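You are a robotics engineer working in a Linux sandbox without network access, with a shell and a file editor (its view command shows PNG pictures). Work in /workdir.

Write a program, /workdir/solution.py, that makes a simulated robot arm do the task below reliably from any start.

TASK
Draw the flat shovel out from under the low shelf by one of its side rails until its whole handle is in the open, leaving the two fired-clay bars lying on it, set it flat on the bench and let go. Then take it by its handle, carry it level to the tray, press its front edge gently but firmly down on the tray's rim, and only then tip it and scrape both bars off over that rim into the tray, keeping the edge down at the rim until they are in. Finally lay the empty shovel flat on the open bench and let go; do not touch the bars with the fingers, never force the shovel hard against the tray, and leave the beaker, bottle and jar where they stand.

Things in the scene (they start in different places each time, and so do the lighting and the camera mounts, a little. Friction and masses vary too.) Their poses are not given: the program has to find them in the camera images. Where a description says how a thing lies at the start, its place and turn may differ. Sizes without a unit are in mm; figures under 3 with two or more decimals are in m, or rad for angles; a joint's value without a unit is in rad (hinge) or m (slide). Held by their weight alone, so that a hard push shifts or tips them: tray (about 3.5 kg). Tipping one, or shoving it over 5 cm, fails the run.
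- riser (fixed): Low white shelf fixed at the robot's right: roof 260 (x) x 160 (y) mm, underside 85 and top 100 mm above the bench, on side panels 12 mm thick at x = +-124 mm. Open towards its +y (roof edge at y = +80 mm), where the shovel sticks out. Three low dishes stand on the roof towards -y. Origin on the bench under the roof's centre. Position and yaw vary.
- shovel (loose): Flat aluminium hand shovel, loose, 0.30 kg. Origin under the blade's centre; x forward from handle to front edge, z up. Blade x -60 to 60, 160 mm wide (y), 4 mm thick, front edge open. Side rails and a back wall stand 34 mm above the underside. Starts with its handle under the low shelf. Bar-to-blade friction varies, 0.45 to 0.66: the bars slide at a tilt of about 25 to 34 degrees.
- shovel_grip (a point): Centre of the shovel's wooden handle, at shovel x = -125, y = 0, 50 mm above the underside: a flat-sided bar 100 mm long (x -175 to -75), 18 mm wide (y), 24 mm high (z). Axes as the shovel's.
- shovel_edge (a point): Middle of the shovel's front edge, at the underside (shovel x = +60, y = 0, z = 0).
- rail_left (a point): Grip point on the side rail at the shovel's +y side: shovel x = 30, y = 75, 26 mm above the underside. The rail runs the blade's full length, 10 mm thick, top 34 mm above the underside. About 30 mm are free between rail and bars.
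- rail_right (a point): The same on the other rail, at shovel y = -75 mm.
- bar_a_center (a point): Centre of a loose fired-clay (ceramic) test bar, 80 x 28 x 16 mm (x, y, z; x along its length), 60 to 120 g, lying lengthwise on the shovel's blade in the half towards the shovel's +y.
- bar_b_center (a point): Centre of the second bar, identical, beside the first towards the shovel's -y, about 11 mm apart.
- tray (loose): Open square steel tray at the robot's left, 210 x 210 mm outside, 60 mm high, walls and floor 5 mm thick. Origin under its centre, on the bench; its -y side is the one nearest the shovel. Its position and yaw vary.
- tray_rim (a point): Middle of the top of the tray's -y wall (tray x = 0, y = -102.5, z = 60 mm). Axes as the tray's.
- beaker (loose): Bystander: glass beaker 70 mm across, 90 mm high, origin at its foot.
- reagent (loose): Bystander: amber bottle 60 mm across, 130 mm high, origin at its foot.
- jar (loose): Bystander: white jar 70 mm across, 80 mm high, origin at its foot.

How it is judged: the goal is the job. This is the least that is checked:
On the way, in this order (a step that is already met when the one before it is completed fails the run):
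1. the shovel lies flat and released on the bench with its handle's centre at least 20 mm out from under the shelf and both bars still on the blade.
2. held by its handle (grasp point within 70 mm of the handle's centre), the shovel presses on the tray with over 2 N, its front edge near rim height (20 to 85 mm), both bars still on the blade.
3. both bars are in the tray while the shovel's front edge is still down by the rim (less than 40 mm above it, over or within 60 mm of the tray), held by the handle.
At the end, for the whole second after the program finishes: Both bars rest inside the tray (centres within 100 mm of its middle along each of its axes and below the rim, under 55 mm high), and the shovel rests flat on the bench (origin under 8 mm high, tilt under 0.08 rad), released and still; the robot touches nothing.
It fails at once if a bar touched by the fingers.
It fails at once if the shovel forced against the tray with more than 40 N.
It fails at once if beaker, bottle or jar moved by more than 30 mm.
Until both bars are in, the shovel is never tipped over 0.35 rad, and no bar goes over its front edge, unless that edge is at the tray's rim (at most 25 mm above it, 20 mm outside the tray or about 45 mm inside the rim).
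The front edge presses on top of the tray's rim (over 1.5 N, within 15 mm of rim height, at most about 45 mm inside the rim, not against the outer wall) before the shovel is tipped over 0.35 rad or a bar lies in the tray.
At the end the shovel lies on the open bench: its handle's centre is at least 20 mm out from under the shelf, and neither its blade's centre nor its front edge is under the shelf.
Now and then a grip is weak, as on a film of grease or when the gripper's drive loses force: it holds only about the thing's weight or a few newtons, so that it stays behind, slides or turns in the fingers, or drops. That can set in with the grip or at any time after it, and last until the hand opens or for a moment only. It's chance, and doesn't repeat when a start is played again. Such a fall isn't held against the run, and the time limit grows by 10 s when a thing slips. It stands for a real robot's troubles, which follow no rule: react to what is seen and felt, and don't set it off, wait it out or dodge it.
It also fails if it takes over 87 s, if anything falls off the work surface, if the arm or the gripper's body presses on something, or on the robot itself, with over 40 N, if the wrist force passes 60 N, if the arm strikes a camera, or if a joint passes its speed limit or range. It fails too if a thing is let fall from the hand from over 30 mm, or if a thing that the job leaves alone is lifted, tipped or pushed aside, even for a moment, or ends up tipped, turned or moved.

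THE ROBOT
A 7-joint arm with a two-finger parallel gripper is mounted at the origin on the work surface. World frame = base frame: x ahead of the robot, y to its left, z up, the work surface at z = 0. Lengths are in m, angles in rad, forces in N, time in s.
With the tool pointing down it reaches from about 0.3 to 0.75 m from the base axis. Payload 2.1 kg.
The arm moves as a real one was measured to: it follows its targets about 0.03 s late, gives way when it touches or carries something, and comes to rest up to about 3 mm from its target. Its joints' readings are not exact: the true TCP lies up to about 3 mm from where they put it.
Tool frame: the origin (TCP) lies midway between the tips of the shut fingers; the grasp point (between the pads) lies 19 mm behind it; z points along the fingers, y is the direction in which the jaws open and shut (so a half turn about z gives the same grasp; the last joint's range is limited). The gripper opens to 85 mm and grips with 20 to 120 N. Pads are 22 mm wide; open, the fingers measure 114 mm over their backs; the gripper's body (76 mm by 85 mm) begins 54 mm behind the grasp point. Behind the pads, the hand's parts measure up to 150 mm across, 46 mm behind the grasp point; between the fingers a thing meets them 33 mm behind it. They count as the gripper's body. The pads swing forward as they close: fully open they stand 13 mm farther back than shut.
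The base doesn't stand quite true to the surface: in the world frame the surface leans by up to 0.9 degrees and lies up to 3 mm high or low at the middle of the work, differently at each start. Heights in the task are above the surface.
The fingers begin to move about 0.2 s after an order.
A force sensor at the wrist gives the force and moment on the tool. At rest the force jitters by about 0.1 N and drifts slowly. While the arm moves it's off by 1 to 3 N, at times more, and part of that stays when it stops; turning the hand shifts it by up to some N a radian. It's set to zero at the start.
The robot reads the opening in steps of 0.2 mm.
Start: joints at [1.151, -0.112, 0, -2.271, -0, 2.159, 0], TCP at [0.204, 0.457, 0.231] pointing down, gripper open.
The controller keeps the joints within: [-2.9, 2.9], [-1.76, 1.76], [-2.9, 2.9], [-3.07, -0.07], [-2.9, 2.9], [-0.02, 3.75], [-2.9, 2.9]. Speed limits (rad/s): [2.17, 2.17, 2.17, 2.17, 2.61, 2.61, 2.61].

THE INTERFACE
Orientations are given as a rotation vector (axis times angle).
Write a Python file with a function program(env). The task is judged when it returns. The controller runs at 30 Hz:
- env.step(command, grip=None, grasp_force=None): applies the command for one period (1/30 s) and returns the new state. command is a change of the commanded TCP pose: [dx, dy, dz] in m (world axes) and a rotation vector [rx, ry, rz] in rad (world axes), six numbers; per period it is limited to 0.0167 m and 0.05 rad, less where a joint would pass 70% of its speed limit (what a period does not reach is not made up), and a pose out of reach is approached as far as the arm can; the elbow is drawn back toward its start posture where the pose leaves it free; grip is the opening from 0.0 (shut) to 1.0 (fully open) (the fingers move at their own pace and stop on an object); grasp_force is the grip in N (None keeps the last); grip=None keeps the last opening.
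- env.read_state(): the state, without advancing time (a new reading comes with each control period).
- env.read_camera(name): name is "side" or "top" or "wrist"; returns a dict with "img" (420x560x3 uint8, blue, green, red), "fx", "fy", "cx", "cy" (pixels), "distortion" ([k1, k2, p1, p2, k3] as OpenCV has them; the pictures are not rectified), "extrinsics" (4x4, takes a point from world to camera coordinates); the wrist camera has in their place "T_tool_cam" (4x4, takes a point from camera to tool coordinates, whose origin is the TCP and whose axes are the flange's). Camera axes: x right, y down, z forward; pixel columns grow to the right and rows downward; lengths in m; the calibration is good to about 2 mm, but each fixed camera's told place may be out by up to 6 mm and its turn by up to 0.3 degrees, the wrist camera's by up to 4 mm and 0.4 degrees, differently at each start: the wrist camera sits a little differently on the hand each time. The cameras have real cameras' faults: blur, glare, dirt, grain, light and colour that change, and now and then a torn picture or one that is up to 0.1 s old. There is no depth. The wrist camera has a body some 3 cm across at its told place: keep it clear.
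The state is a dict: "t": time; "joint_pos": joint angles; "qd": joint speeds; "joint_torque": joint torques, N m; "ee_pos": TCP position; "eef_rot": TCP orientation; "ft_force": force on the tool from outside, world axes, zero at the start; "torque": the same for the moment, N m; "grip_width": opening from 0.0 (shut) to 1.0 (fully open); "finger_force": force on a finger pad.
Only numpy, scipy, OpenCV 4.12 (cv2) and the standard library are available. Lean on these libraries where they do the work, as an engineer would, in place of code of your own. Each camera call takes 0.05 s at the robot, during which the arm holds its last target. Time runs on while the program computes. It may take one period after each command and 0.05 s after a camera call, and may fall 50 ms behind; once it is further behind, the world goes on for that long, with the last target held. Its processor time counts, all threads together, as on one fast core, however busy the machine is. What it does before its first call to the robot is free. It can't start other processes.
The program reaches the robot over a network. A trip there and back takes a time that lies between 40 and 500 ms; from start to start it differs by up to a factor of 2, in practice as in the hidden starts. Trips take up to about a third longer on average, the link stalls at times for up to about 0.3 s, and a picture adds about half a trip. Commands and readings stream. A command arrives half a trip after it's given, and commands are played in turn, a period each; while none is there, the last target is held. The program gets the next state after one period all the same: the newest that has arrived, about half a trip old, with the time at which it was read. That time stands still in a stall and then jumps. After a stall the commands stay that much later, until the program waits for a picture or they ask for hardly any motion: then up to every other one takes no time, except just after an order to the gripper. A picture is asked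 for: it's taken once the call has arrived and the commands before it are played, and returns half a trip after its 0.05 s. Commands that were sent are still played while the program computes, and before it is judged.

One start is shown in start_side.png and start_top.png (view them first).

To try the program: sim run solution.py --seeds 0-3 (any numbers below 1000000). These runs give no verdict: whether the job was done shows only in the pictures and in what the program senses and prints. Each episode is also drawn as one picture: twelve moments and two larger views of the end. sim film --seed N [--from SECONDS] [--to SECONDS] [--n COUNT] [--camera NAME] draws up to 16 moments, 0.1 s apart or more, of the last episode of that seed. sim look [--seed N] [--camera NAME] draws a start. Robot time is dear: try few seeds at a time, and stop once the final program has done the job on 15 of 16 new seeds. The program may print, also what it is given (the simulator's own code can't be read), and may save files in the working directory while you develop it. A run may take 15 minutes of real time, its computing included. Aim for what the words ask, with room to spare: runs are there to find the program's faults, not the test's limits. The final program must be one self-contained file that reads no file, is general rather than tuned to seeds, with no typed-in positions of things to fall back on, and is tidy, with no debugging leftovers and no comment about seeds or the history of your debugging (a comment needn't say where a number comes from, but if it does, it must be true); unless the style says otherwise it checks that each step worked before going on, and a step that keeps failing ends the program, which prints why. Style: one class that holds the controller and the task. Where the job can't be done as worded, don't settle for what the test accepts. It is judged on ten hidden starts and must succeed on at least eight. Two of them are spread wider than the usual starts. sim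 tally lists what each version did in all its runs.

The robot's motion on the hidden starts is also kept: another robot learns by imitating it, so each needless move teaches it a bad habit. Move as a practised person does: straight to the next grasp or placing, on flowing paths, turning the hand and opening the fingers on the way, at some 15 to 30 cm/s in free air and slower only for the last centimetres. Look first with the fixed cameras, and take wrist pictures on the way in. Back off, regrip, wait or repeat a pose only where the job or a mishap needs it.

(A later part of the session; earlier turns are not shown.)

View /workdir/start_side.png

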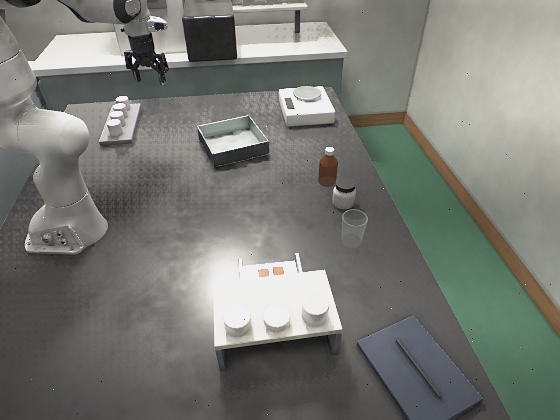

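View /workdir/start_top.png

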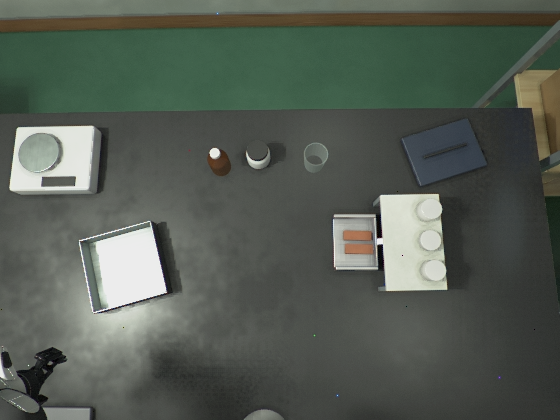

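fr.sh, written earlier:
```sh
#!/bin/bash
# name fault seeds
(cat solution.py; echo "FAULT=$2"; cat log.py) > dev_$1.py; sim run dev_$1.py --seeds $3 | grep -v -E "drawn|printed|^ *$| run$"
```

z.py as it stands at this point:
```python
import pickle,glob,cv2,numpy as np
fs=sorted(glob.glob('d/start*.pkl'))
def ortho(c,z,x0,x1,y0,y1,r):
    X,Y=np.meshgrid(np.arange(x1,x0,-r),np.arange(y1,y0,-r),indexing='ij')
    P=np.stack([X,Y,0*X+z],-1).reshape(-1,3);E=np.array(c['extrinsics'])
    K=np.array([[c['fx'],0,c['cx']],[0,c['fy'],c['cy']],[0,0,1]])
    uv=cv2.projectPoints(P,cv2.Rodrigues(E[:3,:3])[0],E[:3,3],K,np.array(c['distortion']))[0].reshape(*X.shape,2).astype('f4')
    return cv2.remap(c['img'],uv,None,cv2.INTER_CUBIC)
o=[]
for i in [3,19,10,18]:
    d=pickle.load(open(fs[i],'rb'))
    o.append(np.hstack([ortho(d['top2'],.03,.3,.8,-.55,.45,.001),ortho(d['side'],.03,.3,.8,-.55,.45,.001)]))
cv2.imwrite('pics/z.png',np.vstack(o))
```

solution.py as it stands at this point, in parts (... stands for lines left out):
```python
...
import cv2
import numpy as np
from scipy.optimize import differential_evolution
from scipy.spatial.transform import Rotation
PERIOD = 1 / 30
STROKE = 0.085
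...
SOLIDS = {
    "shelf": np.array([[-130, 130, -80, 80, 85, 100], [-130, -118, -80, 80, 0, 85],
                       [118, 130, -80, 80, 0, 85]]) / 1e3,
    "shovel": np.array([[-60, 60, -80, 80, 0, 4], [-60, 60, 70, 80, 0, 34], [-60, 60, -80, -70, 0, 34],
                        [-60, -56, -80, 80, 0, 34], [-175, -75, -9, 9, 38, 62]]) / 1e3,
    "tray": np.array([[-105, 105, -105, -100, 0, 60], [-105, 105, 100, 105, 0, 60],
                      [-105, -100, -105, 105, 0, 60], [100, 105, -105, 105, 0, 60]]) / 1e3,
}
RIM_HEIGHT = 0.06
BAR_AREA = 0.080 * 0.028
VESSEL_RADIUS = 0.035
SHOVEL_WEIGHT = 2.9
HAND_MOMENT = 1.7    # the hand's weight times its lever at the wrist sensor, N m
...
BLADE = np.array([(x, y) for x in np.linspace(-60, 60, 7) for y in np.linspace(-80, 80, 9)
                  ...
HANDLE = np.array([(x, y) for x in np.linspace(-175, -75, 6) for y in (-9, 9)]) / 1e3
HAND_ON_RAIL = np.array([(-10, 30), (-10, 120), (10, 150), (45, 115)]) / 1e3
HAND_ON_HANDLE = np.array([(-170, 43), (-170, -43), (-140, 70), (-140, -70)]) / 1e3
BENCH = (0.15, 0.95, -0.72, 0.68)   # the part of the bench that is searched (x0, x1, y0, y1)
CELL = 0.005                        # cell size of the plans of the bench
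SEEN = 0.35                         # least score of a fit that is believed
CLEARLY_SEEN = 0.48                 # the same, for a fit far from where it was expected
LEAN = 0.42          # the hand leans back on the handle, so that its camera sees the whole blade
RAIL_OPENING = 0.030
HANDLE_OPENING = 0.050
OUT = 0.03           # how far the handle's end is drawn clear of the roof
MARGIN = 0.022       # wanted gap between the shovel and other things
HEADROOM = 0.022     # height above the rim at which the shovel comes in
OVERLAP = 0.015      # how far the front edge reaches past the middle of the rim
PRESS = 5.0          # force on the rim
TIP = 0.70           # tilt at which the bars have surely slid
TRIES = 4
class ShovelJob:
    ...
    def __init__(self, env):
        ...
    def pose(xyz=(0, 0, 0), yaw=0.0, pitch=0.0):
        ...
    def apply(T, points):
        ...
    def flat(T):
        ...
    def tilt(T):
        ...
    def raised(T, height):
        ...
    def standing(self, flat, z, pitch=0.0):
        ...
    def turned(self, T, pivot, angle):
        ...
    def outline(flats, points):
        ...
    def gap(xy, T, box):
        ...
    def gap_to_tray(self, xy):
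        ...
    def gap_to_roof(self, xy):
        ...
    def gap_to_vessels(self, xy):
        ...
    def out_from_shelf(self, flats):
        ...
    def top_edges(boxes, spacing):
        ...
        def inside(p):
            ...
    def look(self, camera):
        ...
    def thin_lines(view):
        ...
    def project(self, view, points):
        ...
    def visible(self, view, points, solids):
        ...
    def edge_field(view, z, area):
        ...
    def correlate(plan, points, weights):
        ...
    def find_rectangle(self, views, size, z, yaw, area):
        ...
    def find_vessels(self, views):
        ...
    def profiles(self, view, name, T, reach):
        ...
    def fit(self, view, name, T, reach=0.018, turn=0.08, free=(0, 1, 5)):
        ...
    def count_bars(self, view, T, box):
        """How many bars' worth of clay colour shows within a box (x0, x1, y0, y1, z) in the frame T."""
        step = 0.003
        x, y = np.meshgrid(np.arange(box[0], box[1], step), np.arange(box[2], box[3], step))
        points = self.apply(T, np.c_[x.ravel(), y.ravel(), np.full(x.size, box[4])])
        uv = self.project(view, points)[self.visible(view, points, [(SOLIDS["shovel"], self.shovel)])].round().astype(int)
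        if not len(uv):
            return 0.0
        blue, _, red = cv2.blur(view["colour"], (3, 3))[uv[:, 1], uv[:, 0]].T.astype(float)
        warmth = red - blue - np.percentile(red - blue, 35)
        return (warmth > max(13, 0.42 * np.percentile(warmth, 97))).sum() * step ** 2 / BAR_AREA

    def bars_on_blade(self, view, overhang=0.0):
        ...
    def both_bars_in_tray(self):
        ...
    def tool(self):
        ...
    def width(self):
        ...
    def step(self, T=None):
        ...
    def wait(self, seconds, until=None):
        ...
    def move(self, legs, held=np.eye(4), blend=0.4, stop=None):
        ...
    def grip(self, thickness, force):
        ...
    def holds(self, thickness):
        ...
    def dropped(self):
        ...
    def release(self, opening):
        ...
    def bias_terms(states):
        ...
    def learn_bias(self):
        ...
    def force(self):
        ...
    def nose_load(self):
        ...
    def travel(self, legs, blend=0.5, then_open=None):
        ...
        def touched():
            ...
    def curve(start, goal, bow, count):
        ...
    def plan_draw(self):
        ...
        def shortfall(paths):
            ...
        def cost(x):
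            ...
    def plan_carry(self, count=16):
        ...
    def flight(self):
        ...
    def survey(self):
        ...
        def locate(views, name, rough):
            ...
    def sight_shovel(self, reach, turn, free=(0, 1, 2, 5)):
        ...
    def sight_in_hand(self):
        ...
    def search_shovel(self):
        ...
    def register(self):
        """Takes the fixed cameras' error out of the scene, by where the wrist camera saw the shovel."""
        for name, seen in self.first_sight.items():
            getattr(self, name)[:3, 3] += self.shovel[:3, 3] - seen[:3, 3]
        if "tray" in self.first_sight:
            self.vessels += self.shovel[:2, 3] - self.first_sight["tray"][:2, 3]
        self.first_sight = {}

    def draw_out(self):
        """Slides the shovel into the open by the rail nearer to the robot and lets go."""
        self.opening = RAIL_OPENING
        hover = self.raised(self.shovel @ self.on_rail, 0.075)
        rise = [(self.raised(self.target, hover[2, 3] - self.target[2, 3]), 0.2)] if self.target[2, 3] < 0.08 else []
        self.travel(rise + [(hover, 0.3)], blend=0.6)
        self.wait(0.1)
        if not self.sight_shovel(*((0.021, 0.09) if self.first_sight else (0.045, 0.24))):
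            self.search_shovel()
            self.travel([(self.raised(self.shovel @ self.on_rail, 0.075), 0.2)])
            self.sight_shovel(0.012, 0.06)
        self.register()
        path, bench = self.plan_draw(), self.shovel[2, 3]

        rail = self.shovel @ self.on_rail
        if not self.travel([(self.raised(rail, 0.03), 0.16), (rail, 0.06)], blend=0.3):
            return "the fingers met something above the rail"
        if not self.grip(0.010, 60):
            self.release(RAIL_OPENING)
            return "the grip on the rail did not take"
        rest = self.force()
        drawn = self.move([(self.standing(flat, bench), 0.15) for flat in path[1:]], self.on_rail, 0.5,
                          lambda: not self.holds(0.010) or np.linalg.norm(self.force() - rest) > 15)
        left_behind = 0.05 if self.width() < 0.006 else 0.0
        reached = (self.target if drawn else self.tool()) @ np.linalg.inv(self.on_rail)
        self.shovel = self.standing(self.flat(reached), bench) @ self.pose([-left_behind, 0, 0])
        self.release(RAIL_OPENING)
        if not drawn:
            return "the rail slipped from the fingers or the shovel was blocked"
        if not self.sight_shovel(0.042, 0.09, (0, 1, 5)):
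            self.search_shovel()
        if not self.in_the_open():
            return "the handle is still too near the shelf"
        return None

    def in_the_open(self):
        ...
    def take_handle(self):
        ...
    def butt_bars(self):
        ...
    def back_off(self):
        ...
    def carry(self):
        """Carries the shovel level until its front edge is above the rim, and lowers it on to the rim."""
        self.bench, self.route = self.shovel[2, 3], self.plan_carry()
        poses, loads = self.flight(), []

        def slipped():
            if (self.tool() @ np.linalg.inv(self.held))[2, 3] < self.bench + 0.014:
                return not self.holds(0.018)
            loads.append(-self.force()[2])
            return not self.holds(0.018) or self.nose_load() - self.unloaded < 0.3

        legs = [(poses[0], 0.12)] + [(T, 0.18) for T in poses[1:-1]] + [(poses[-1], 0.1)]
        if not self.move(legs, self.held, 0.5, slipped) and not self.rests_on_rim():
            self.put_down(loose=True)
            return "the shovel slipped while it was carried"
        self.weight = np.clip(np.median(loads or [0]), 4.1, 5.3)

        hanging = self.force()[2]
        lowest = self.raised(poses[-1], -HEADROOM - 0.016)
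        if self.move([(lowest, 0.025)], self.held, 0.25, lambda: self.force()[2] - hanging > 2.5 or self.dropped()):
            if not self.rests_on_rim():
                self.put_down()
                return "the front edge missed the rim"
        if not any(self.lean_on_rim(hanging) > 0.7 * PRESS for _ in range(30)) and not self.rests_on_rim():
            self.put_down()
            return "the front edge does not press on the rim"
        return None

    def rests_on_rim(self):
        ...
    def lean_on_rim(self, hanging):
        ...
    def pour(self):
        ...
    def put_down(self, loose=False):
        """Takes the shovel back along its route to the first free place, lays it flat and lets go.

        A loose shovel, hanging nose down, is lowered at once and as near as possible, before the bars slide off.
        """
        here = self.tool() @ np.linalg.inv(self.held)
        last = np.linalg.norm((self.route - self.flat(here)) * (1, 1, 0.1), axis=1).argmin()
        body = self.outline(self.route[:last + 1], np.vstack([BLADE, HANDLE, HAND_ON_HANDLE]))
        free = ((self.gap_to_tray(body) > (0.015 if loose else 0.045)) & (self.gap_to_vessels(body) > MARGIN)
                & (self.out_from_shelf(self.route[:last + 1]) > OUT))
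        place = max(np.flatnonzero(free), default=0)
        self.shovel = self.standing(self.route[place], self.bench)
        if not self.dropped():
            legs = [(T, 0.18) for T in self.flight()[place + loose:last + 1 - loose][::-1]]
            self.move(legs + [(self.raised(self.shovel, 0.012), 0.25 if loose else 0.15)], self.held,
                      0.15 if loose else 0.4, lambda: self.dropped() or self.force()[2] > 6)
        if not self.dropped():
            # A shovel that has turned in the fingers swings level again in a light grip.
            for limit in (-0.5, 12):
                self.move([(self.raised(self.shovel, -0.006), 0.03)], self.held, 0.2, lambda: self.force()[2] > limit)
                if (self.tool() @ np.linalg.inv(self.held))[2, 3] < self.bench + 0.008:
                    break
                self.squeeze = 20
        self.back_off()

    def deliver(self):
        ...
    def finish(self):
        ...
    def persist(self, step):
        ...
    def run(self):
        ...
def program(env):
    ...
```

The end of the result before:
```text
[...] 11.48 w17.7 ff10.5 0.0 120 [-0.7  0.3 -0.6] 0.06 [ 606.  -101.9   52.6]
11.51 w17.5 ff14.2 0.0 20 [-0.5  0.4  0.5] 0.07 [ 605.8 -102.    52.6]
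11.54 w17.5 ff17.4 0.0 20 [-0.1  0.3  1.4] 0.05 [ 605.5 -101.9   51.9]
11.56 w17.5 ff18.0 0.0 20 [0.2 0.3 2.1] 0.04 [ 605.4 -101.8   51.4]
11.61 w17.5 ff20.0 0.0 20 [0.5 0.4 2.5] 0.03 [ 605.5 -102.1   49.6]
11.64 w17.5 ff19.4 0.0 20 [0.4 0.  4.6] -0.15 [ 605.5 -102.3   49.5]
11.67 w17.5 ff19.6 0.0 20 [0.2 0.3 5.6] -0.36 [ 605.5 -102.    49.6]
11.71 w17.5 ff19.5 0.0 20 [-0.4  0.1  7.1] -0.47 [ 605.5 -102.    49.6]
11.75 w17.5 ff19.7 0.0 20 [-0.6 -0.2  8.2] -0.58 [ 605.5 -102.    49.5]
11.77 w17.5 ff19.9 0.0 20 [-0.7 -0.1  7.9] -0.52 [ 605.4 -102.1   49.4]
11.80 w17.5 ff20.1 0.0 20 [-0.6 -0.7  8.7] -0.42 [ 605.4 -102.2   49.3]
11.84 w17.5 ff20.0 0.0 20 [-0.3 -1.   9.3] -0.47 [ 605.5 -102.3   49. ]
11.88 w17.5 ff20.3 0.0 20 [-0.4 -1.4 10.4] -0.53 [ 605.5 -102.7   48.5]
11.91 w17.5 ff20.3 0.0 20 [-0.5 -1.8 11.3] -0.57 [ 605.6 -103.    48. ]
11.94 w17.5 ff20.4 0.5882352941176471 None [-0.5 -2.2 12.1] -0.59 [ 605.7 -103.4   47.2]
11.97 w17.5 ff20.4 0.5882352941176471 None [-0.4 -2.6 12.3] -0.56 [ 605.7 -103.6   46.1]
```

```bash
cd /workdir; python3 - <<'E'
s=open('solution.py').read()
def R(a,b):
    global s
    assert s.count(a)==1,a
    s=s.replace(a,b)
R('''        uv = self.project(view, points)[self.visible(view, points, [(SOLIDS["shovel"], self.shovel)])].round().astype(int)
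''','''        seen = self.visible(view, points, [(SOLIDS["shovel"], self.shovel)])
        uv = self.project(view, points)[seen].round().astype(int)
''')
R('''        if not self.dropped():
            legs =''','''        if not self.dropped() and (self.target @ np.linalg.inv(self.held))[2, 3] > self.bench + 0.012:
            legs =''')
R('''        self.shovel = self.standing(self.route[place], self.bench)
''','''        self.shovel = self.standing(self.route[place], self.bench)
''')
R('''        self.bench, self.route = self.shovel[2, 3], self.plan_carry()
''','''        if not self.holds(0.018):
            self.back_off()
            return "the grip on the handle has gone weak"
        self.bench, self.route = self.shovel[2, 3], self.plan_carry()
''')
R("< 0.25:","< 0.3:")
open('solution.py','w').write(s)
E
python3 show.py d/run18987658.pkl; cp pics/shots.png pics/s1.png;  python3 show.py d/run18995875.pkl; python3 -c "
import cv2,numpy as np
cv2.imwrite('pics/z.png',np.vstack([cv2.imread('pics/%s.png'%n) for n in ['s1','shots']]))"
```

View /workdir/pics/z.png

View /workdir/pics/plot.png

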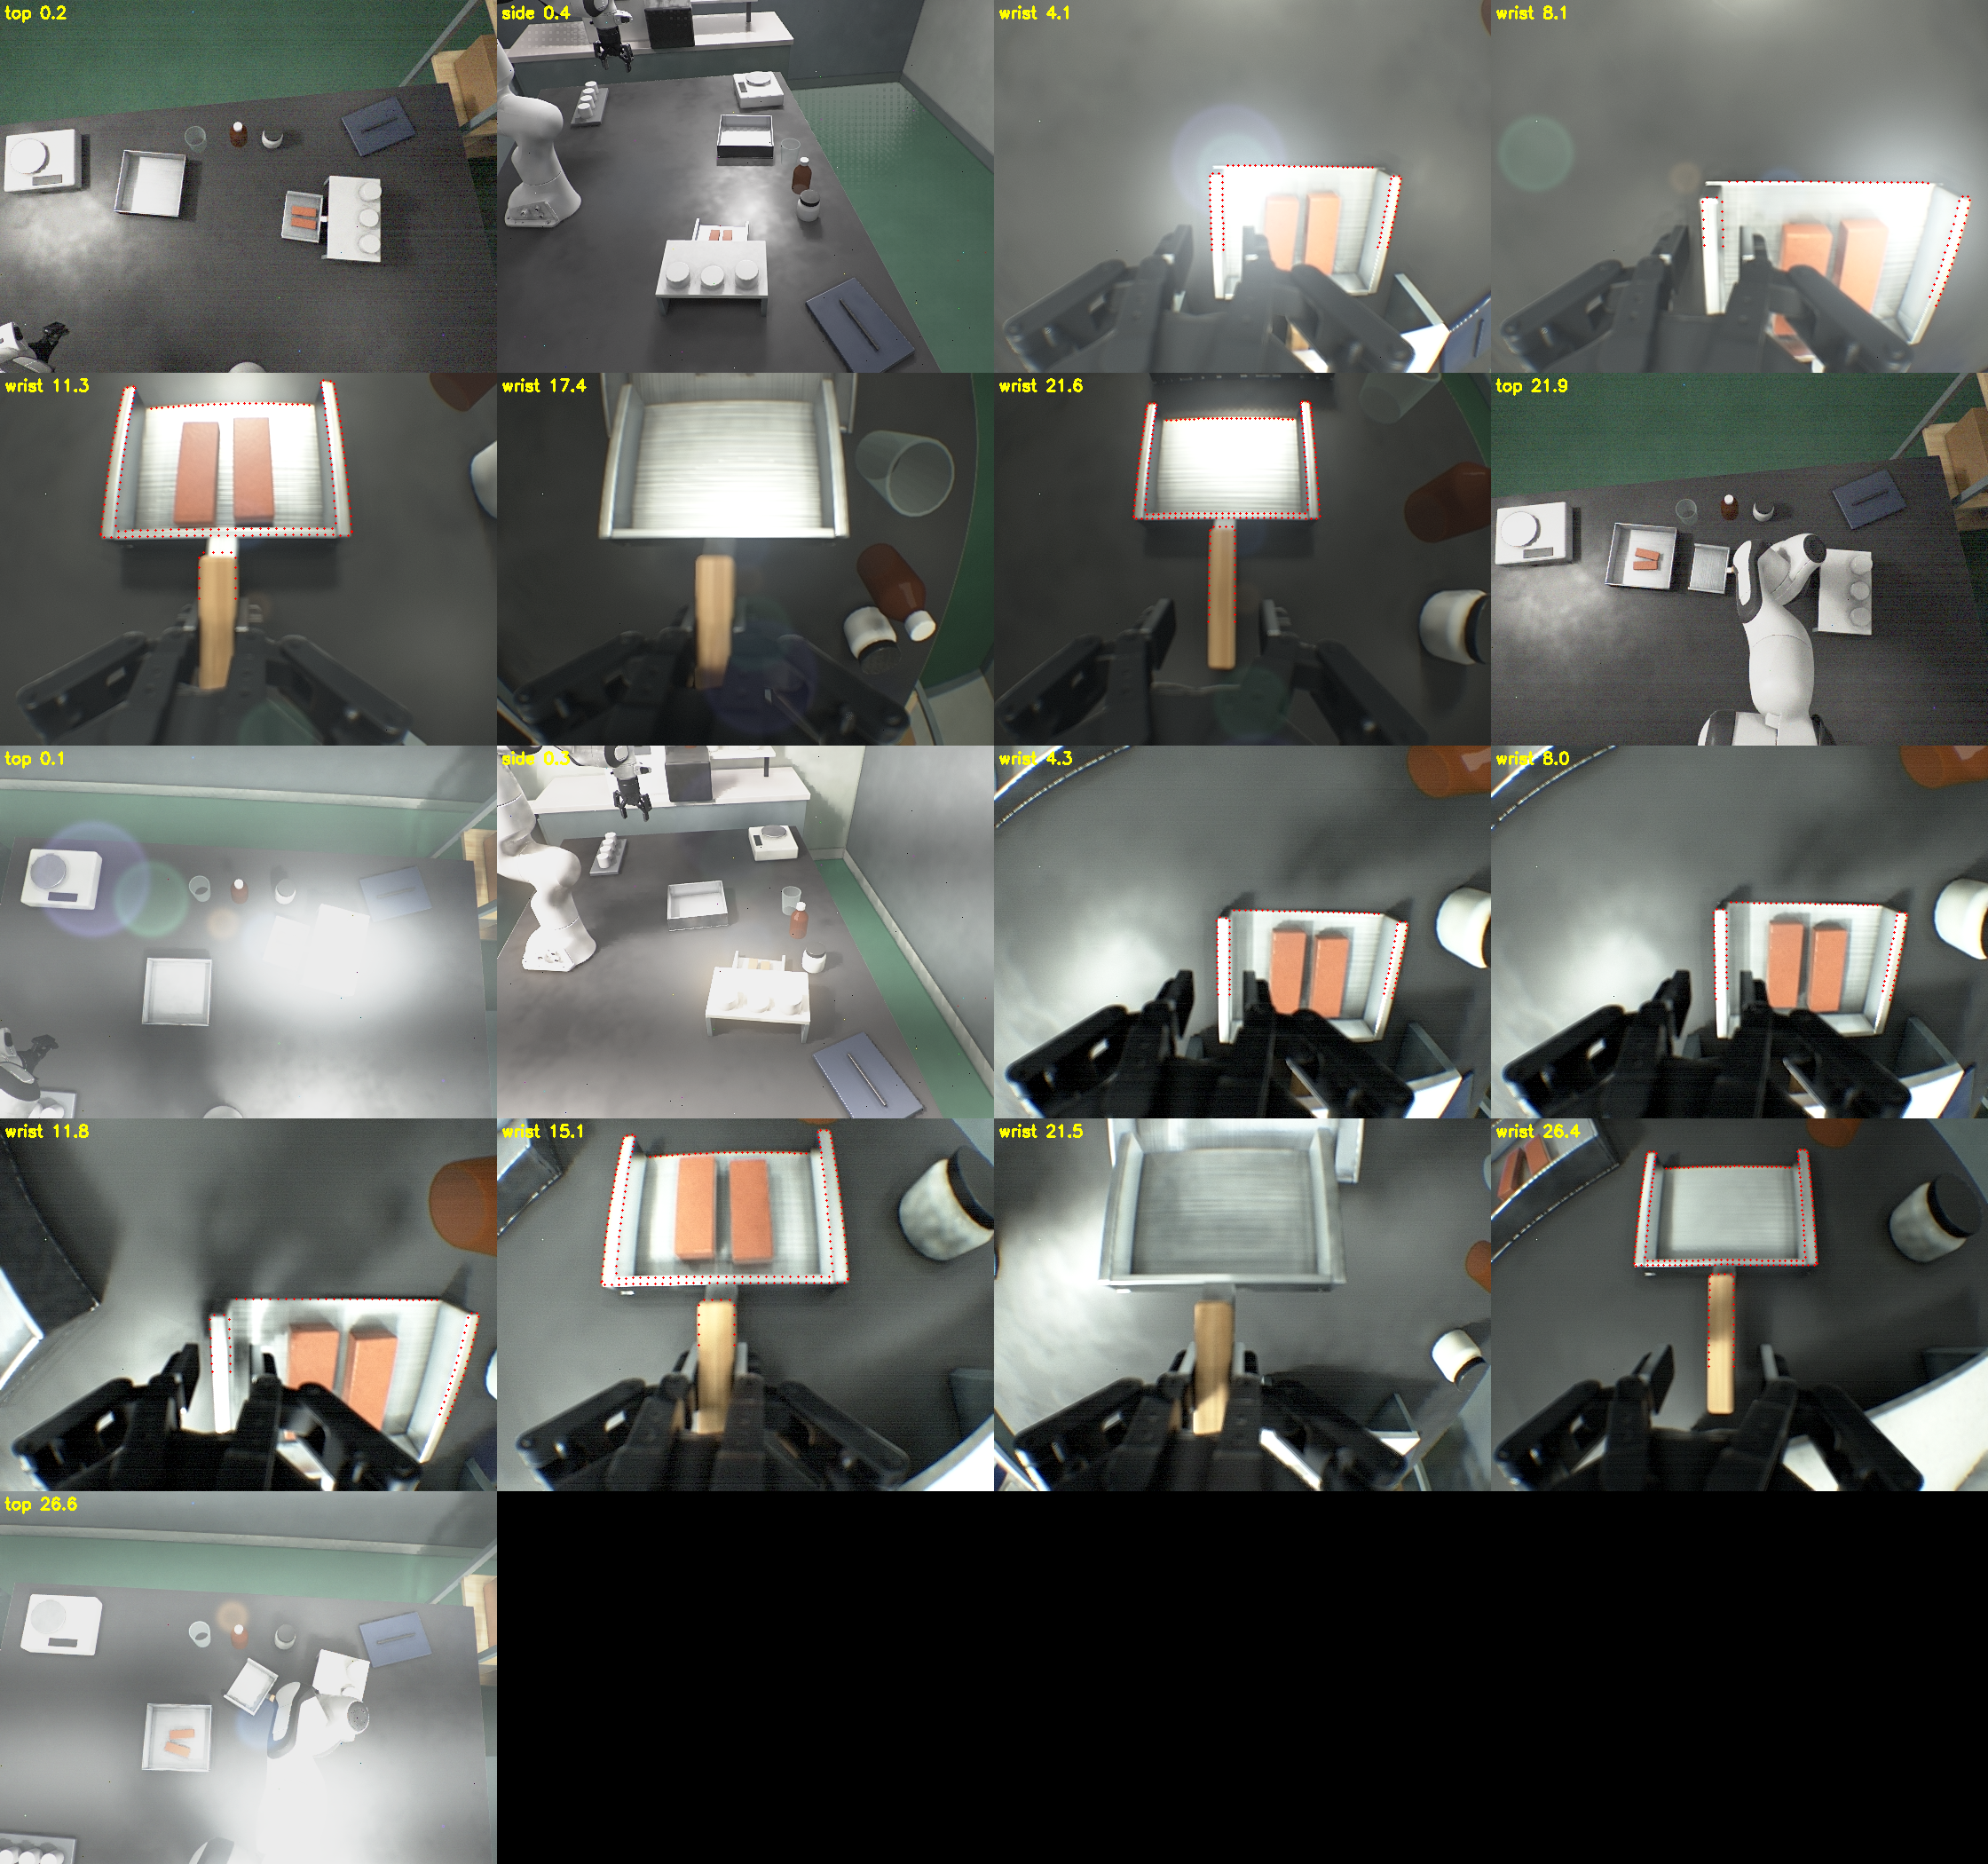

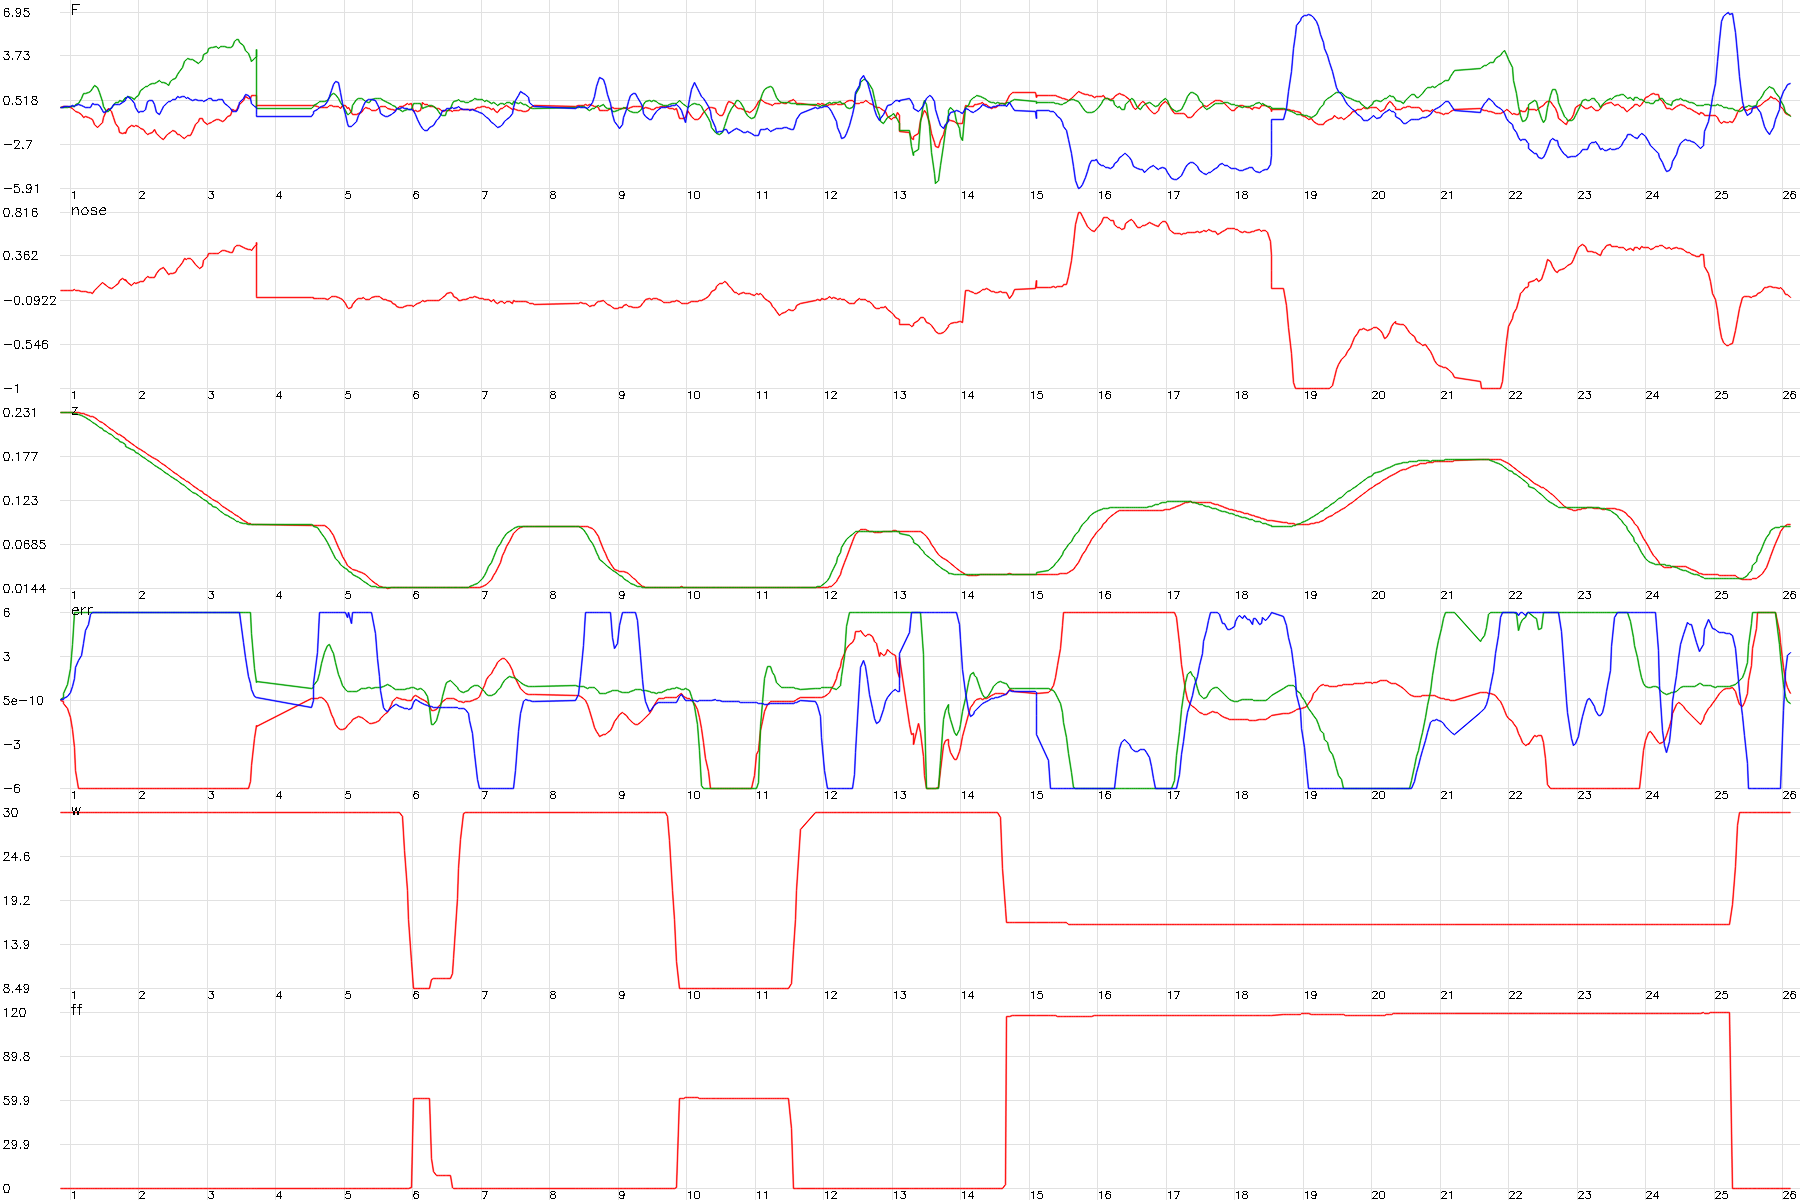

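```bash
cd /workdir; python3 - <<'E'
s=open('solution.py').read()
def R(a,b):
    global s
    assert s.count(a)==1,a
    s=s.replace(a,b)
R('''        blue, _, red = cv2.blur(view["colour"], (3, 3))[uv[:, 1], uv[:, 0]].T.astype(float)
        warmth = red - blue - np.percentile(red - blue, 35)
''','''        blue, green, red = cv2.blur(view["colour"], (3, 3))[uv[:, 1], uv[:, 0]].T.astype(float)
        warmth = np.minimum(red - blue, 3 * (red - green))
        warmth -= np.percentile(warmth, 35)
''')
a=s.index("    def draw_out(self):");b=s.index("        if not self.grip(0.010, 60):")
s=s[:a]+'''    def hover_over_rail(self):
        """Brings the hand above the rail and finds the shovel closely from there."""
        self.opening = RAIL_OPENING
        hover = self.raised(self.shovel @ self.on_rail, 0.075)
        rise = [(self.raised(self.target, hover[2, 3] - self.target[2, 3]), 0.2)] if self.target[2, 3] < 0.08 else []
        self.travel(rise + [(hover, 0.3)], blend=0.6)
        self.wait(0.1)
        if not self.sight_shovel(*((0.021, 0.09) if self.first_sight else (0.045, 0.24))):
            self.search_shovel()
            self.travel([(self.raised(self.shovel @ self.on_rail, 0.075), 0.2)])
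            self.sight_shovel(0.012, 0.06)
        self.register()

    def astride_rail(self):
        return np.linalg.norm((self.shovel @ self.on_rail - self.target)[:3, 3]) < 0.008

    def draw_out(self):
        """Slides the shovel into the open by the rail nearer to the robot and lets go."""
        in_place = self.astride_rail() and self.sight_shovel(0.042, 0.09, (0, 1, 5)) and self.astride_rail()
        if not in_place:
            self.hover_over_rail()
        path, bench, rail = self.plan_draw(), self.shovel[2, 3], self.shovel @ self.on_rail
        if not self.travel(([] if in_place else [(self.raised(rail, 0.03), 0.16)]) + [(rail, 0.06)], blend=0.3):
            self.move([(self.raised(rail, 0.075), 0.2)])
            return "the fingers met something above the rail"
'''+s[b:]
open('solution.py','w').write(s)
E
awk 'length>120' solution.py; python3 -m pyflakes solution.py 2>/dev/null
./fr.sh d "('draw_out',5.6,10.3,0.9)" 24 > o4 & ./fr.sh n None 0,9,30 > o1; wait; cat o4 o1; sed -n '/# ----.* steps/,$p' solution.py
```

```text
seed 24: ran (31.42 s, 1.24 s of it while the program computed)
  peaks (forces smoothed over 0.04 s; joint_speed as a share of its limit): {'wrist_N': 13.52, 'joint_speed': 0.59}
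      FAULT ('draw_out', 5.6, 10.3, 0.9) 5.90
    7.3 s: the rail slipped from the fingers or the shovel was blocked
    Done: both bars are in the tray and the shovel lies on the open bench.
    0.0 survey 0.90 0.72 0.57 0.57 0.69 0.87 0.69 0.87 
    0.3 draw_out [-6 -2 -4 y-0.5 p-0.0 q0.66] draw[  7. 140.   0.] 
    7.3 draw_out [-12 -4 -6 y-6.0 p-0.0 q0.13] [-13 -5 -8 y-5.6 p-0.0 q0.15] [-13 -5 -9 y-5.9 p-0.0 q0.15] 
    9.2 search_shovel [-4 -3 -1 y0.1 p-0.0 q0.59] [-1 -1 -2 y-0.2 p-0.0 q0.65] draw[  7. 140.   0.] [-1 0 0 y-0.1 p-0.0 q0.69] 
    16.4 take_handle [-3 -1 6 y-0.0 p-0.0 q0.42] bars1.47 bars1.47 
    19.3 carry 
    22.5 pour bars0.00 
    25.4 put_down 
    28.2 back_off [1 3 -3 y0.2 p-0.0 q0.69] 
    29.9 finish bars2.11
    LOG d/run19144779.pkl
seed 0: ran (22.29 s, 0.86 s of it while the program computed)
  peaks (forces smoothed over 0.04 s; joint_speed as a share of its limit): {'wrist_N': 8.95, 'joint_speed': 0.47}
    Done: both bars are in the tray and the shovel lies on the open bench.
    0.0 survey 0.93 0.86 0.58 0.68 0.73 0.86 0.73 0.86 
    0.3 draw_out [-4 3 5 y0.2 p-0.0 q0.61] draw[ -1. 126.  20.] [-0 -3 0 y-0.2 p-0.0 q0.67] 
    7.8 take_handle [-2 -0 -1 y0.8 p-0.0 q0.49] bars1.65 bars1.72 
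    10.9 carry 
    13.8 pour bars0.15 
    16.6 put_down 
    19.3 back_off [0 -0 -0 y-0.4 p-0.0 q0.63] 
    20.8 finish bars2.20
    LOG d/run19127213.pkl
seed 9: ran (24.12 s, 0.97 s of it while the program computed)
  peaks (forces smoothed over 0.04 s; joint_speed as a share of its limit): {'wrist_N': 6.3, 'joint_speed': 0.55}
    Done: both bars are in the tray and the shovel lies on the open bench.
    0.0 survey 0.87 0.84 0.15 0.66 0.64 0.80 0.64 0.80 
    0.2 draw_out [-2 5 2 y-0.5 p-0.0 q0.83] draw[-26. 133.   0.] [-0 -1 0 y-0.1 p-0.0 q0.78] 
    8.1 take_handle [-1 -2 2 y0.3 p-0.0 q0.82] bars1.98 bars1.98 
    11.1 carry 
    15.5 pour bars0.00 
    18.3 put_down 
    21.1 back_off [0 -0 -4 y-0.4 p-0.0 q0.81] 
    22.6 finish bars2.05
    LOG d/run19128016.pkl
seed 30: ran (24.0 s, 0.52 s of it while the program computed)
  peaks (forces smoothed over 0.04 s; joint_speed as a share of its limit): {'wrist_N': 7.93, 'joint_speed': 0.48}
    Done: both bars are in the tray and the shovel lies on the open bench.
    0.0 survey 0.88 0.90 0.60 0.58 0.65 0.86 0.66 0.86 
    0.3 draw_out [-2 -4 -3 y-0.3 p-0.0 q0.85] draw[  0. 135.   0.] [-0 -1 0 y0.1 p-0.0 q0.82] 
    7.8 take_handle [-0 -0 1 y0.3 p-0.0 q0.57] bars2.21 bars2.21 
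    10.8 carry 
    14.8 pour bars0.02 
    17.4 put_down 
    20.9 back_off [0 1 -1 y-0.0 p-0.0 q0.61] 
    22.5 finish bars2.24
    LOG d/run19128298.pkl
    # ------------------------------------------------------------------- steps

    def survey(self):
        """Finds everything with the fixed cameras; the side one stands in where the top one is blinded."""
        def locate(views, name, rough):
            fits = [self.fit(view, name, rough) for view in views]
            camera = 0 if fits[0][1] > min(0.38, fits[1][1]) else 1
            return (fits[camera][0] if fits[camera][1] > SEEN else None), camera, fits

        for _ in range(TRIES):
            views = [self.look("top"), self.look("side")]
            lines = [self.thin_lines(view) for view in views]
            right, left = (BENCH[0], 0.85, BENCH[2], 0.0), (BENCH[0], 0.85, -0.05, 0.62)
            rough = self.find_rectangle(views, (0.26, 0.16), 0.1, 0, right)
            self.shelf, shelf_camera, _ = locate(views, "shelf", rough)
            rough = self.find_rectangle(lines, (0.205, 0.205), RIM_HEIGHT, 0, left)
            self.tray, tray_camera, _ = locate(lines, "tray", rough)
            if self.shelf is None or self.tray is None:
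                continue
            mouth = self.shelf @ self.pose([0, 0.15, 0], np.pi / 2)
            rough, _ = max((self.fit(view, "shovel", mouth, 0.05, 0.25) for view in views), key=lambda fit: fit[1])
            self.shovel, _, fits = locate(views, "shovel", rough)
            if self.shovel is not None:
                self.first_sight = {name: fits[camera][0] for name, camera in
                                    (("shelf", shelf_camera), ("tray", tray_camera)) if fits[camera][1] > SEEN}
                self.vessels = self.find_vessels(views)
                return
        raise RuntimeError("the fixed cameras do not show the shelf, the tray and the shovel")

    def sight_shovel(self, reach, turn, free=(0, 1, 2, 5)):
        """Corrects the shovel's pose with the wrist camera. Returns the view, or None if it isn't there."""
        for _ in range(3):
            view = self.look("wrist")
            if not self.squeeze and np.linalg.norm((self.tool() - self.target)[:3, 3]) > 0.004:
                self.target = self.tool()    # the controller has cut a command short
            T, score = self.fit(view, "shovel", self.shovel, reach, turn, free)
            if score > (SEEN if np.linalg.norm((T - self.shovel)[:3, 3]) < 0.014 else CLEARLY_SEEN):
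                self.shovel = T
                return view
        return None

    def sight_in_hand(self):
        """Finds how the shovel now lies in the fingers. Returns how far it has turned nose down."""
        view = self.look("wrist")
        expected = self.tool() @ np.linalg.inv(self.held)
        fits = []
        for angle in (0, 0.12, -0.12, 0.24, -0.24, 0.36, 0.48, 0.6):
            T, score = self.fit(view, "shovel", self.turned(expected, self.grasp_point, angle), 0.006, 0.02, range(6))
            fits.append((T, score + (0.08 if angle == 0 else 0)))
            if fits[0][1] > 0.65:
                break
        T, score = max(fits, key=lambda fit: fit[1])
        self.shovel = T if score > SEEN else expected
        return np.arcsin(-(np.linalg.inv(expected) @ self.shovel)[2, 0])

    def search_shovel(self):
        """Looks for a lost shovel from higher up."""
        x, y, yaw = self.flat(self.shovel)
        above = self.raised(self.standing((x, y, yaw), 0) @ self.on_handle, 0.16)
        self.travel([(self.raised(self.target, max(0, 0.14 - self.target[2, 3])), 0.2), (above, 0.25)])
        self.wait(0.15)
        views = [self.look("wrist"), self.look("top")]
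        around = (x - 0.25, x + 0.25, y - 0.25, y + 0.25)
        self.shovel = self.find_rectangle(views, (0.12, 0.16), 0.03, yaw, around)
        if not self.sight_shovel(0.03, 0.09):
            raise RuntimeError("the shovel is not to be seen lying flat on the bench")

    def register(self):
        """Takes the fixed cameras' error out of the scene, by where the wrist camera saw the shovel."""
        for name, seen in self.first_sight.items():
            getattr(self, name)[:3, 3] += self.shovel[:3, 3] - seen[:3, 3]
        if "tray" in self.first_sight:
            self.vessels += self.shovel[:2, 3] - self.first_sight["tray"][:2, 3]
        self.first_sight = {}

    def hover_over_rail(self):
        """Brings the hand above the rail and finds the shovel closely from there."""
        self.opening = RAIL_OPENING
        hover = self.raised(self.shovel @ self.on_rail, 0.075)
        rise = [(self.raised(self.target, hover[2, 3] - self.target[2, 3]), 0.2)] if self.target[2, 3] < 0.08 else []
        self.travel(rise + [(hover, 0.3)], blend=0.6)
        self.wait(0.1)
        if not self.sight_shovel(*((0.021, 0.09) if self.first_sight else (0.045, 0.24))):
            self.search_shovel()
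            self.travel([(self.raised(self.shovel @ self.on_rail, 0.075), 0.2)])
            self.sight_shovel(0.012, 0.06)
        self.register()

    def astride_rail(self):
        return np.linalg.norm((self.shovel @ self.on_rail - self.target)[:3, 3]) < 0.008

    def draw_out(self):
        """Slides the shovel into the open by the rail nearer to the robot and lets go."""
        in_place = self.astride_rail() and self.sight_shovel(0.042, 0.09, (0, 1, 5)) and self.astride_rail()
        if not in_place:
            self.hover_over_rail()
        path, bench, rail = self.plan_draw(), self.shovel[2, 3], self.shovel @ self.on_rail
        if not self.travel(([] if in_place else [(self.raised(rail, 0.03), 0.16)]) + [(rail, 0.06)], blend=0.3):
            self.move([(self.raised(rail, 0.075), 0.2)])
            return "the fingers met something above the rail"
        if not self.grip(0.010, 60):
            self.release(RAIL_OPENING)
            return "the grip on the rail did not take"
        rest = self.force()
        drawn = self.move([(self.standing(flat, bench), 0.15) for flat in path[1:]], self.on_rail, 0.5,
                          lambda: not self.holds(0.010) or np.linalg.norm(self.force() - rest) > 15)
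        left_behind = 0.05 if self.width() < 0.006 else 0.0
        reached = (self.target if drawn else self.tool()) @ np.linalg.inv(self.on_rail)
        self.shovel = self.standing(self.flat(reached), bench) @ self.pose([-left_behind, 0, 0])
        self.release(RAIL_OPENING)
        if not drawn:
            return "the rail slipped from the fingers or the shovel was blocked"
        if not self.sight_shovel(0.042, 0.09, (0, 1, 5)):
            self.search_shovel()
        if not self.in_the_open():
            return "the handle is still too near the shelf"
        return None

    def in_the_open(self):
        """Whether the whole shovel, handle included, lies clear of the roof."""
        return self.out_from_shelf(self.flat(self.shovel)) > OUT / 2

    def take_handle(self):
        """Grips the handle and notes how the shovel sits in the hand."""
        grasp = self.shovel @ self.on_handle
        before = grasp @ self.pose([0, 0, -0.058])
        legs = [(before, 0.2), (grasp @ self.pose([0, 0, -0.035]), 0.15), (grasp, 0.08)]
        if self.target[2, 3] < before[2, 3] - 0.02:
            legs.insert(0, (self.raised(self.target, before[2, 3] - self.target[2, 3]), 0.2))
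        if not self.travel(legs, blend=0.4, then_open=HANDLE_OPENING):
            self.back_off()
            return "the fingers met something above the handle"
        self.squeeze = 120
        self.wait(0.2)
        self.unloaded = self.nose_load()
        if not self.grip(0.018, 120):
            self.back_off()
            return "the grip on the handle did not take"
        self.shovel = self.tool() @ np.linalg.inv(self.on_handle)
        self.shovel = self.standing(self.flat(self.shovel), self.shovel[2, 3])
        view = self.sight_shovel(0.012, 0.03)
        self.held = np.linalg.inv(self.shovel) @ self.target
        for camera in ("top", "wrist") * 2:
            if view:
                inside, with_ends = self.bars_on_blade(view), self.bars_on_blade(view, 0.04)
                if inside > 0.8 and with_ends > 1.25:
                    if with_ends > inside + 0.4:
                        self.butt_bars()
                    return None
            view = self.look(camera)
        self.back_off()
        raise RuntimeError("the two bars are no longer on the blade, and the fingers may not touch them")

    def butt_bars(self):
        """Slides the shovel up to the tray's wall and back, which pushes overhanging bars on to the blade."""
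        route = self.plan_carry(100)
        near = route[max(0, np.argmax(self.gap_to_tray(self.outline(route, BLADE)) < 0.012) - 1)]
        rest = self.force()
        self.move([(self.standing(near, self.shovel[2, 3]), 0.06)], self.held,
                  stop=lambda: np.linalg.norm(self.force() - rest) > 8)
        self.move([(self.shovel, 0.1)], self.held)

    def back_off(self):
        """Lets go of the handle, draws the hand back and finds the shovel again."""
        self.release(HANDLE_OPENING)
        self.travel([(self.target @ self.pose([0, 0, -0.07]), 0.2)], blend=0.35)
        self.wait(0.1)
        if not self.sight_shovel(0.03, 0.15):
            self.search_shovel()

    def carry(self):
        """Carries the shovel level until its front edge is above the rim, and lowers it on to the rim."""
        if not self.holds(0.018):
            self.back_off()
            return "the grip on the handle has gone weak"
        self.bench, self.route = self.shovel[2, 3], self.plan_carry()
        poses, loads = self.flight(), []

        def slipped():
            if (self.tool() @ np.linalg.inv(self.held))[2, 3] < self.bench + 0.014:
                return not self.holds(0.018)
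            loads.append(-self.force()[2])
            return not self.holds(0.018) or self.nose_load() - self.unloaded < 0.3

        legs = [(poses[0], 0.12)] + [(T, 0.18) for T in poses[1:-1]] + [(poses[-1], 0.1)]
        if not self.move(legs, self.held, 0.5, slipped) and not self.rests_on_rim():
            self.put_down(loose=True)
            return "the shovel slipped while it was carried"
        self.weight = np.clip(np.median(loads or [0]), 4.1, 5.3)

        hanging = self.force()[2]
        lowest = self.raised(poses[-1], -HEADROOM - 0.016)
        if self.move([(lowest, 0.025)], self.held, 0.25, lambda: self.force()[2] - hanging > 2.5 or self.dropped()):
            if not self.rests_on_rim():
                self.put_down()
                return "the front edge missed the rim"
        if not any(self.lean_on_rim(hanging) > 0.7 * PRESS for _ in range(30)) and not self.rests_on_rim():
            self.put_down()
            return "the front edge does not press on the rim"
        return None

    def rests_on_rim(self):
        """Whether the shovel, though it has turned in the fingers, is still held and lies on the rim."""
        meant = self.flat(self.tool() @ np.linalg.inv(self.held))
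        if self.dropped() or self.gap_to_tray(self.outline(meant, BLADE)) > 0:
            return False
        angle = self.sight_in_hand()
        _, y, z = self.apply(np.linalg.inv(self.tray) @ self.shovel, [0.06, 0, 0])
        return abs(angle) > 0.04 and y > -0.1 and abs(z - RIM_HEIGHT) < 0.015

    def lean_on_rim(self, hanging):
        """Lowers or raises the hand a little towards the wanted press. Returns the press."""
        press = self.force()[2] - hanging
        self.step(self.raised(self.target, np.clip(6e-5 * (press - PRESS), -3e-4, 6e-4)))
        return press

    def pour(self):
        """Tips the shovel about the rim, keeping it pressed there, and scrapes it back from under the bars."""
        contact = self.pose([0.06 - OVERLAP, 0, 0])
        start = self.target @ np.linalg.inv(self.held)
        first = self.tilt(start)
        angle, sink, back = 0.0, 0.0, 0.0
        for tip in (TIP, TIP + 0.12, TIP + 0.24):
            seconds = 0.5 + (tip - first - angle) / 0.4
            ease = (1 - np.cos(np.linspace(0, np.pi, round(seconds / PERIOD)))) / 2
            scrape = np.linspace(back, 0.006, 12)
            angles = np.r_[angle + ease * (tip - first - angle), np.full(len(scrape), tip - first)]
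            for angle, back in zip(angles, np.r_[np.full(len(ease), back), scrape]):
                # The bars' weight leaves the hand as they slide off.
                load = np.interp(first + angle, (0.45, 0.65), (self.weight, SHOVEL_WEIGHT))
                sink = np.clip(sink + np.clip(6e-5 * (self.force()[2] + load - PRESS), -3e-4, 6e-4), -0.008, 0.02)
                T = self.turned(start, contact, angle) @ self.pose([-back, 0, 0])
                self.step(self.raised(T, sink) @ self.held)
                if self.dropped():
                    self.put_down()
                    return None if self.both_bars_in_tray() else "the shovel fell from the hand at the rim"
            view = self.look("wrist")
            self.shovel = self.tool() @ np.linalg.inv(self.held)
            if self.bars_on_blade(view) < 0.3:
                self.put_down()
                return None
        self.put_down()
        return "the bars stay on the blade"

    def put_down(self, loose=False):
        """Takes the shovel back along its route to the first free place, lays it flat and lets go.

        A loose shovel, hanging nose down, is lowered at once and as near as possible, before the bars slide off.
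        """
        here = self.tool() @ np.linalg.inv(self.held)
        last = np.linalg.norm((self.route - self.flat(here)) * (1, 1, 0.1), axis=1).argmin()
        body = self.outline(self.route[:last + 1], np.vstack([BLADE, HANDLE, HAND_ON_HANDLE]))
        free = ((self.gap_to_tray(body) > (0.015 if loose else 0.045)) & (self.gap_to_vessels(body) > MARGIN)
                & (self.out_from_shelf(self.route[:last + 1]) > OUT))
        place = max(np.flatnonzero(free), default=0)
        self.shovel = self.standing(self.route[place], self.bench)
        if not self.dropped() and (self.target @ np.linalg.inv(self.held))[2, 3] > self.bench + 0.012:
            legs = [(T, 0.18) for T in self.flight()[place + loose:last + 1 - loose][::-1]]
            self.move(legs + [(self.raised(self.shovel, 0.012), 0.25 if loose else 0.15)], self.held,
                      0.15 if loose else 0.4, lambda: self.dropped() or self.force()[2] > 6)
        if not self.dropped():
            # A shovel that has turned in the fingers swings level again in a light grip.
            for limit in (-0.5, 12):
                self.move([(self.raised(self.shovel, -0.006), 0.03)], self.held, 0.2, lambda: self.force()[2] > limit)
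                if (self.tool() @ np.linalg.inv(self.held))[2, 3] < self.bench + 0.008:
                    break
                self.squeeze = 20
        self.back_off()

    def deliver(self):
        """Takes the shovel by its handle, empties it into the tray and lays it down."""
        if not self.in_the_open():
            return self.draw_out() or self.deliver()
        return self.take_handle() or self.carry() or self.pour()

    def finish(self):
        """Checks the bars, and draws the shovel out again if a slip has left it too near the shelf."""
        if not self.both_bars_in_tray():
            raise RuntimeError("the cameras do not show both bars in the tray")
        if not self.in_the_open():
            self.persist(self.draw_out)

    def persist(self, step):
        """Runs a step until it works. A step returns None when it has worked, or else what went wrong."""
        for _ in range(TRIES):
            trouble = step()
            if trouble is None:
                return
            print(f"{self.state['t']:.1f} s: {trouble}")
        raise RuntimeError(f"{trouble}, after {TRIES} tries")

    def run(self):
        try:
            self.survey()
            self.persist(self.draw_out)
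            self.persist(self.deliver)
            self.finish()
            print("Done: both bars are in the tray and the shovel lies on the open bench.")
        except RuntimeError as reason:
            print(f"Stopped: {reason}.")


def program(env):
    ShovelJob(env).run()
```

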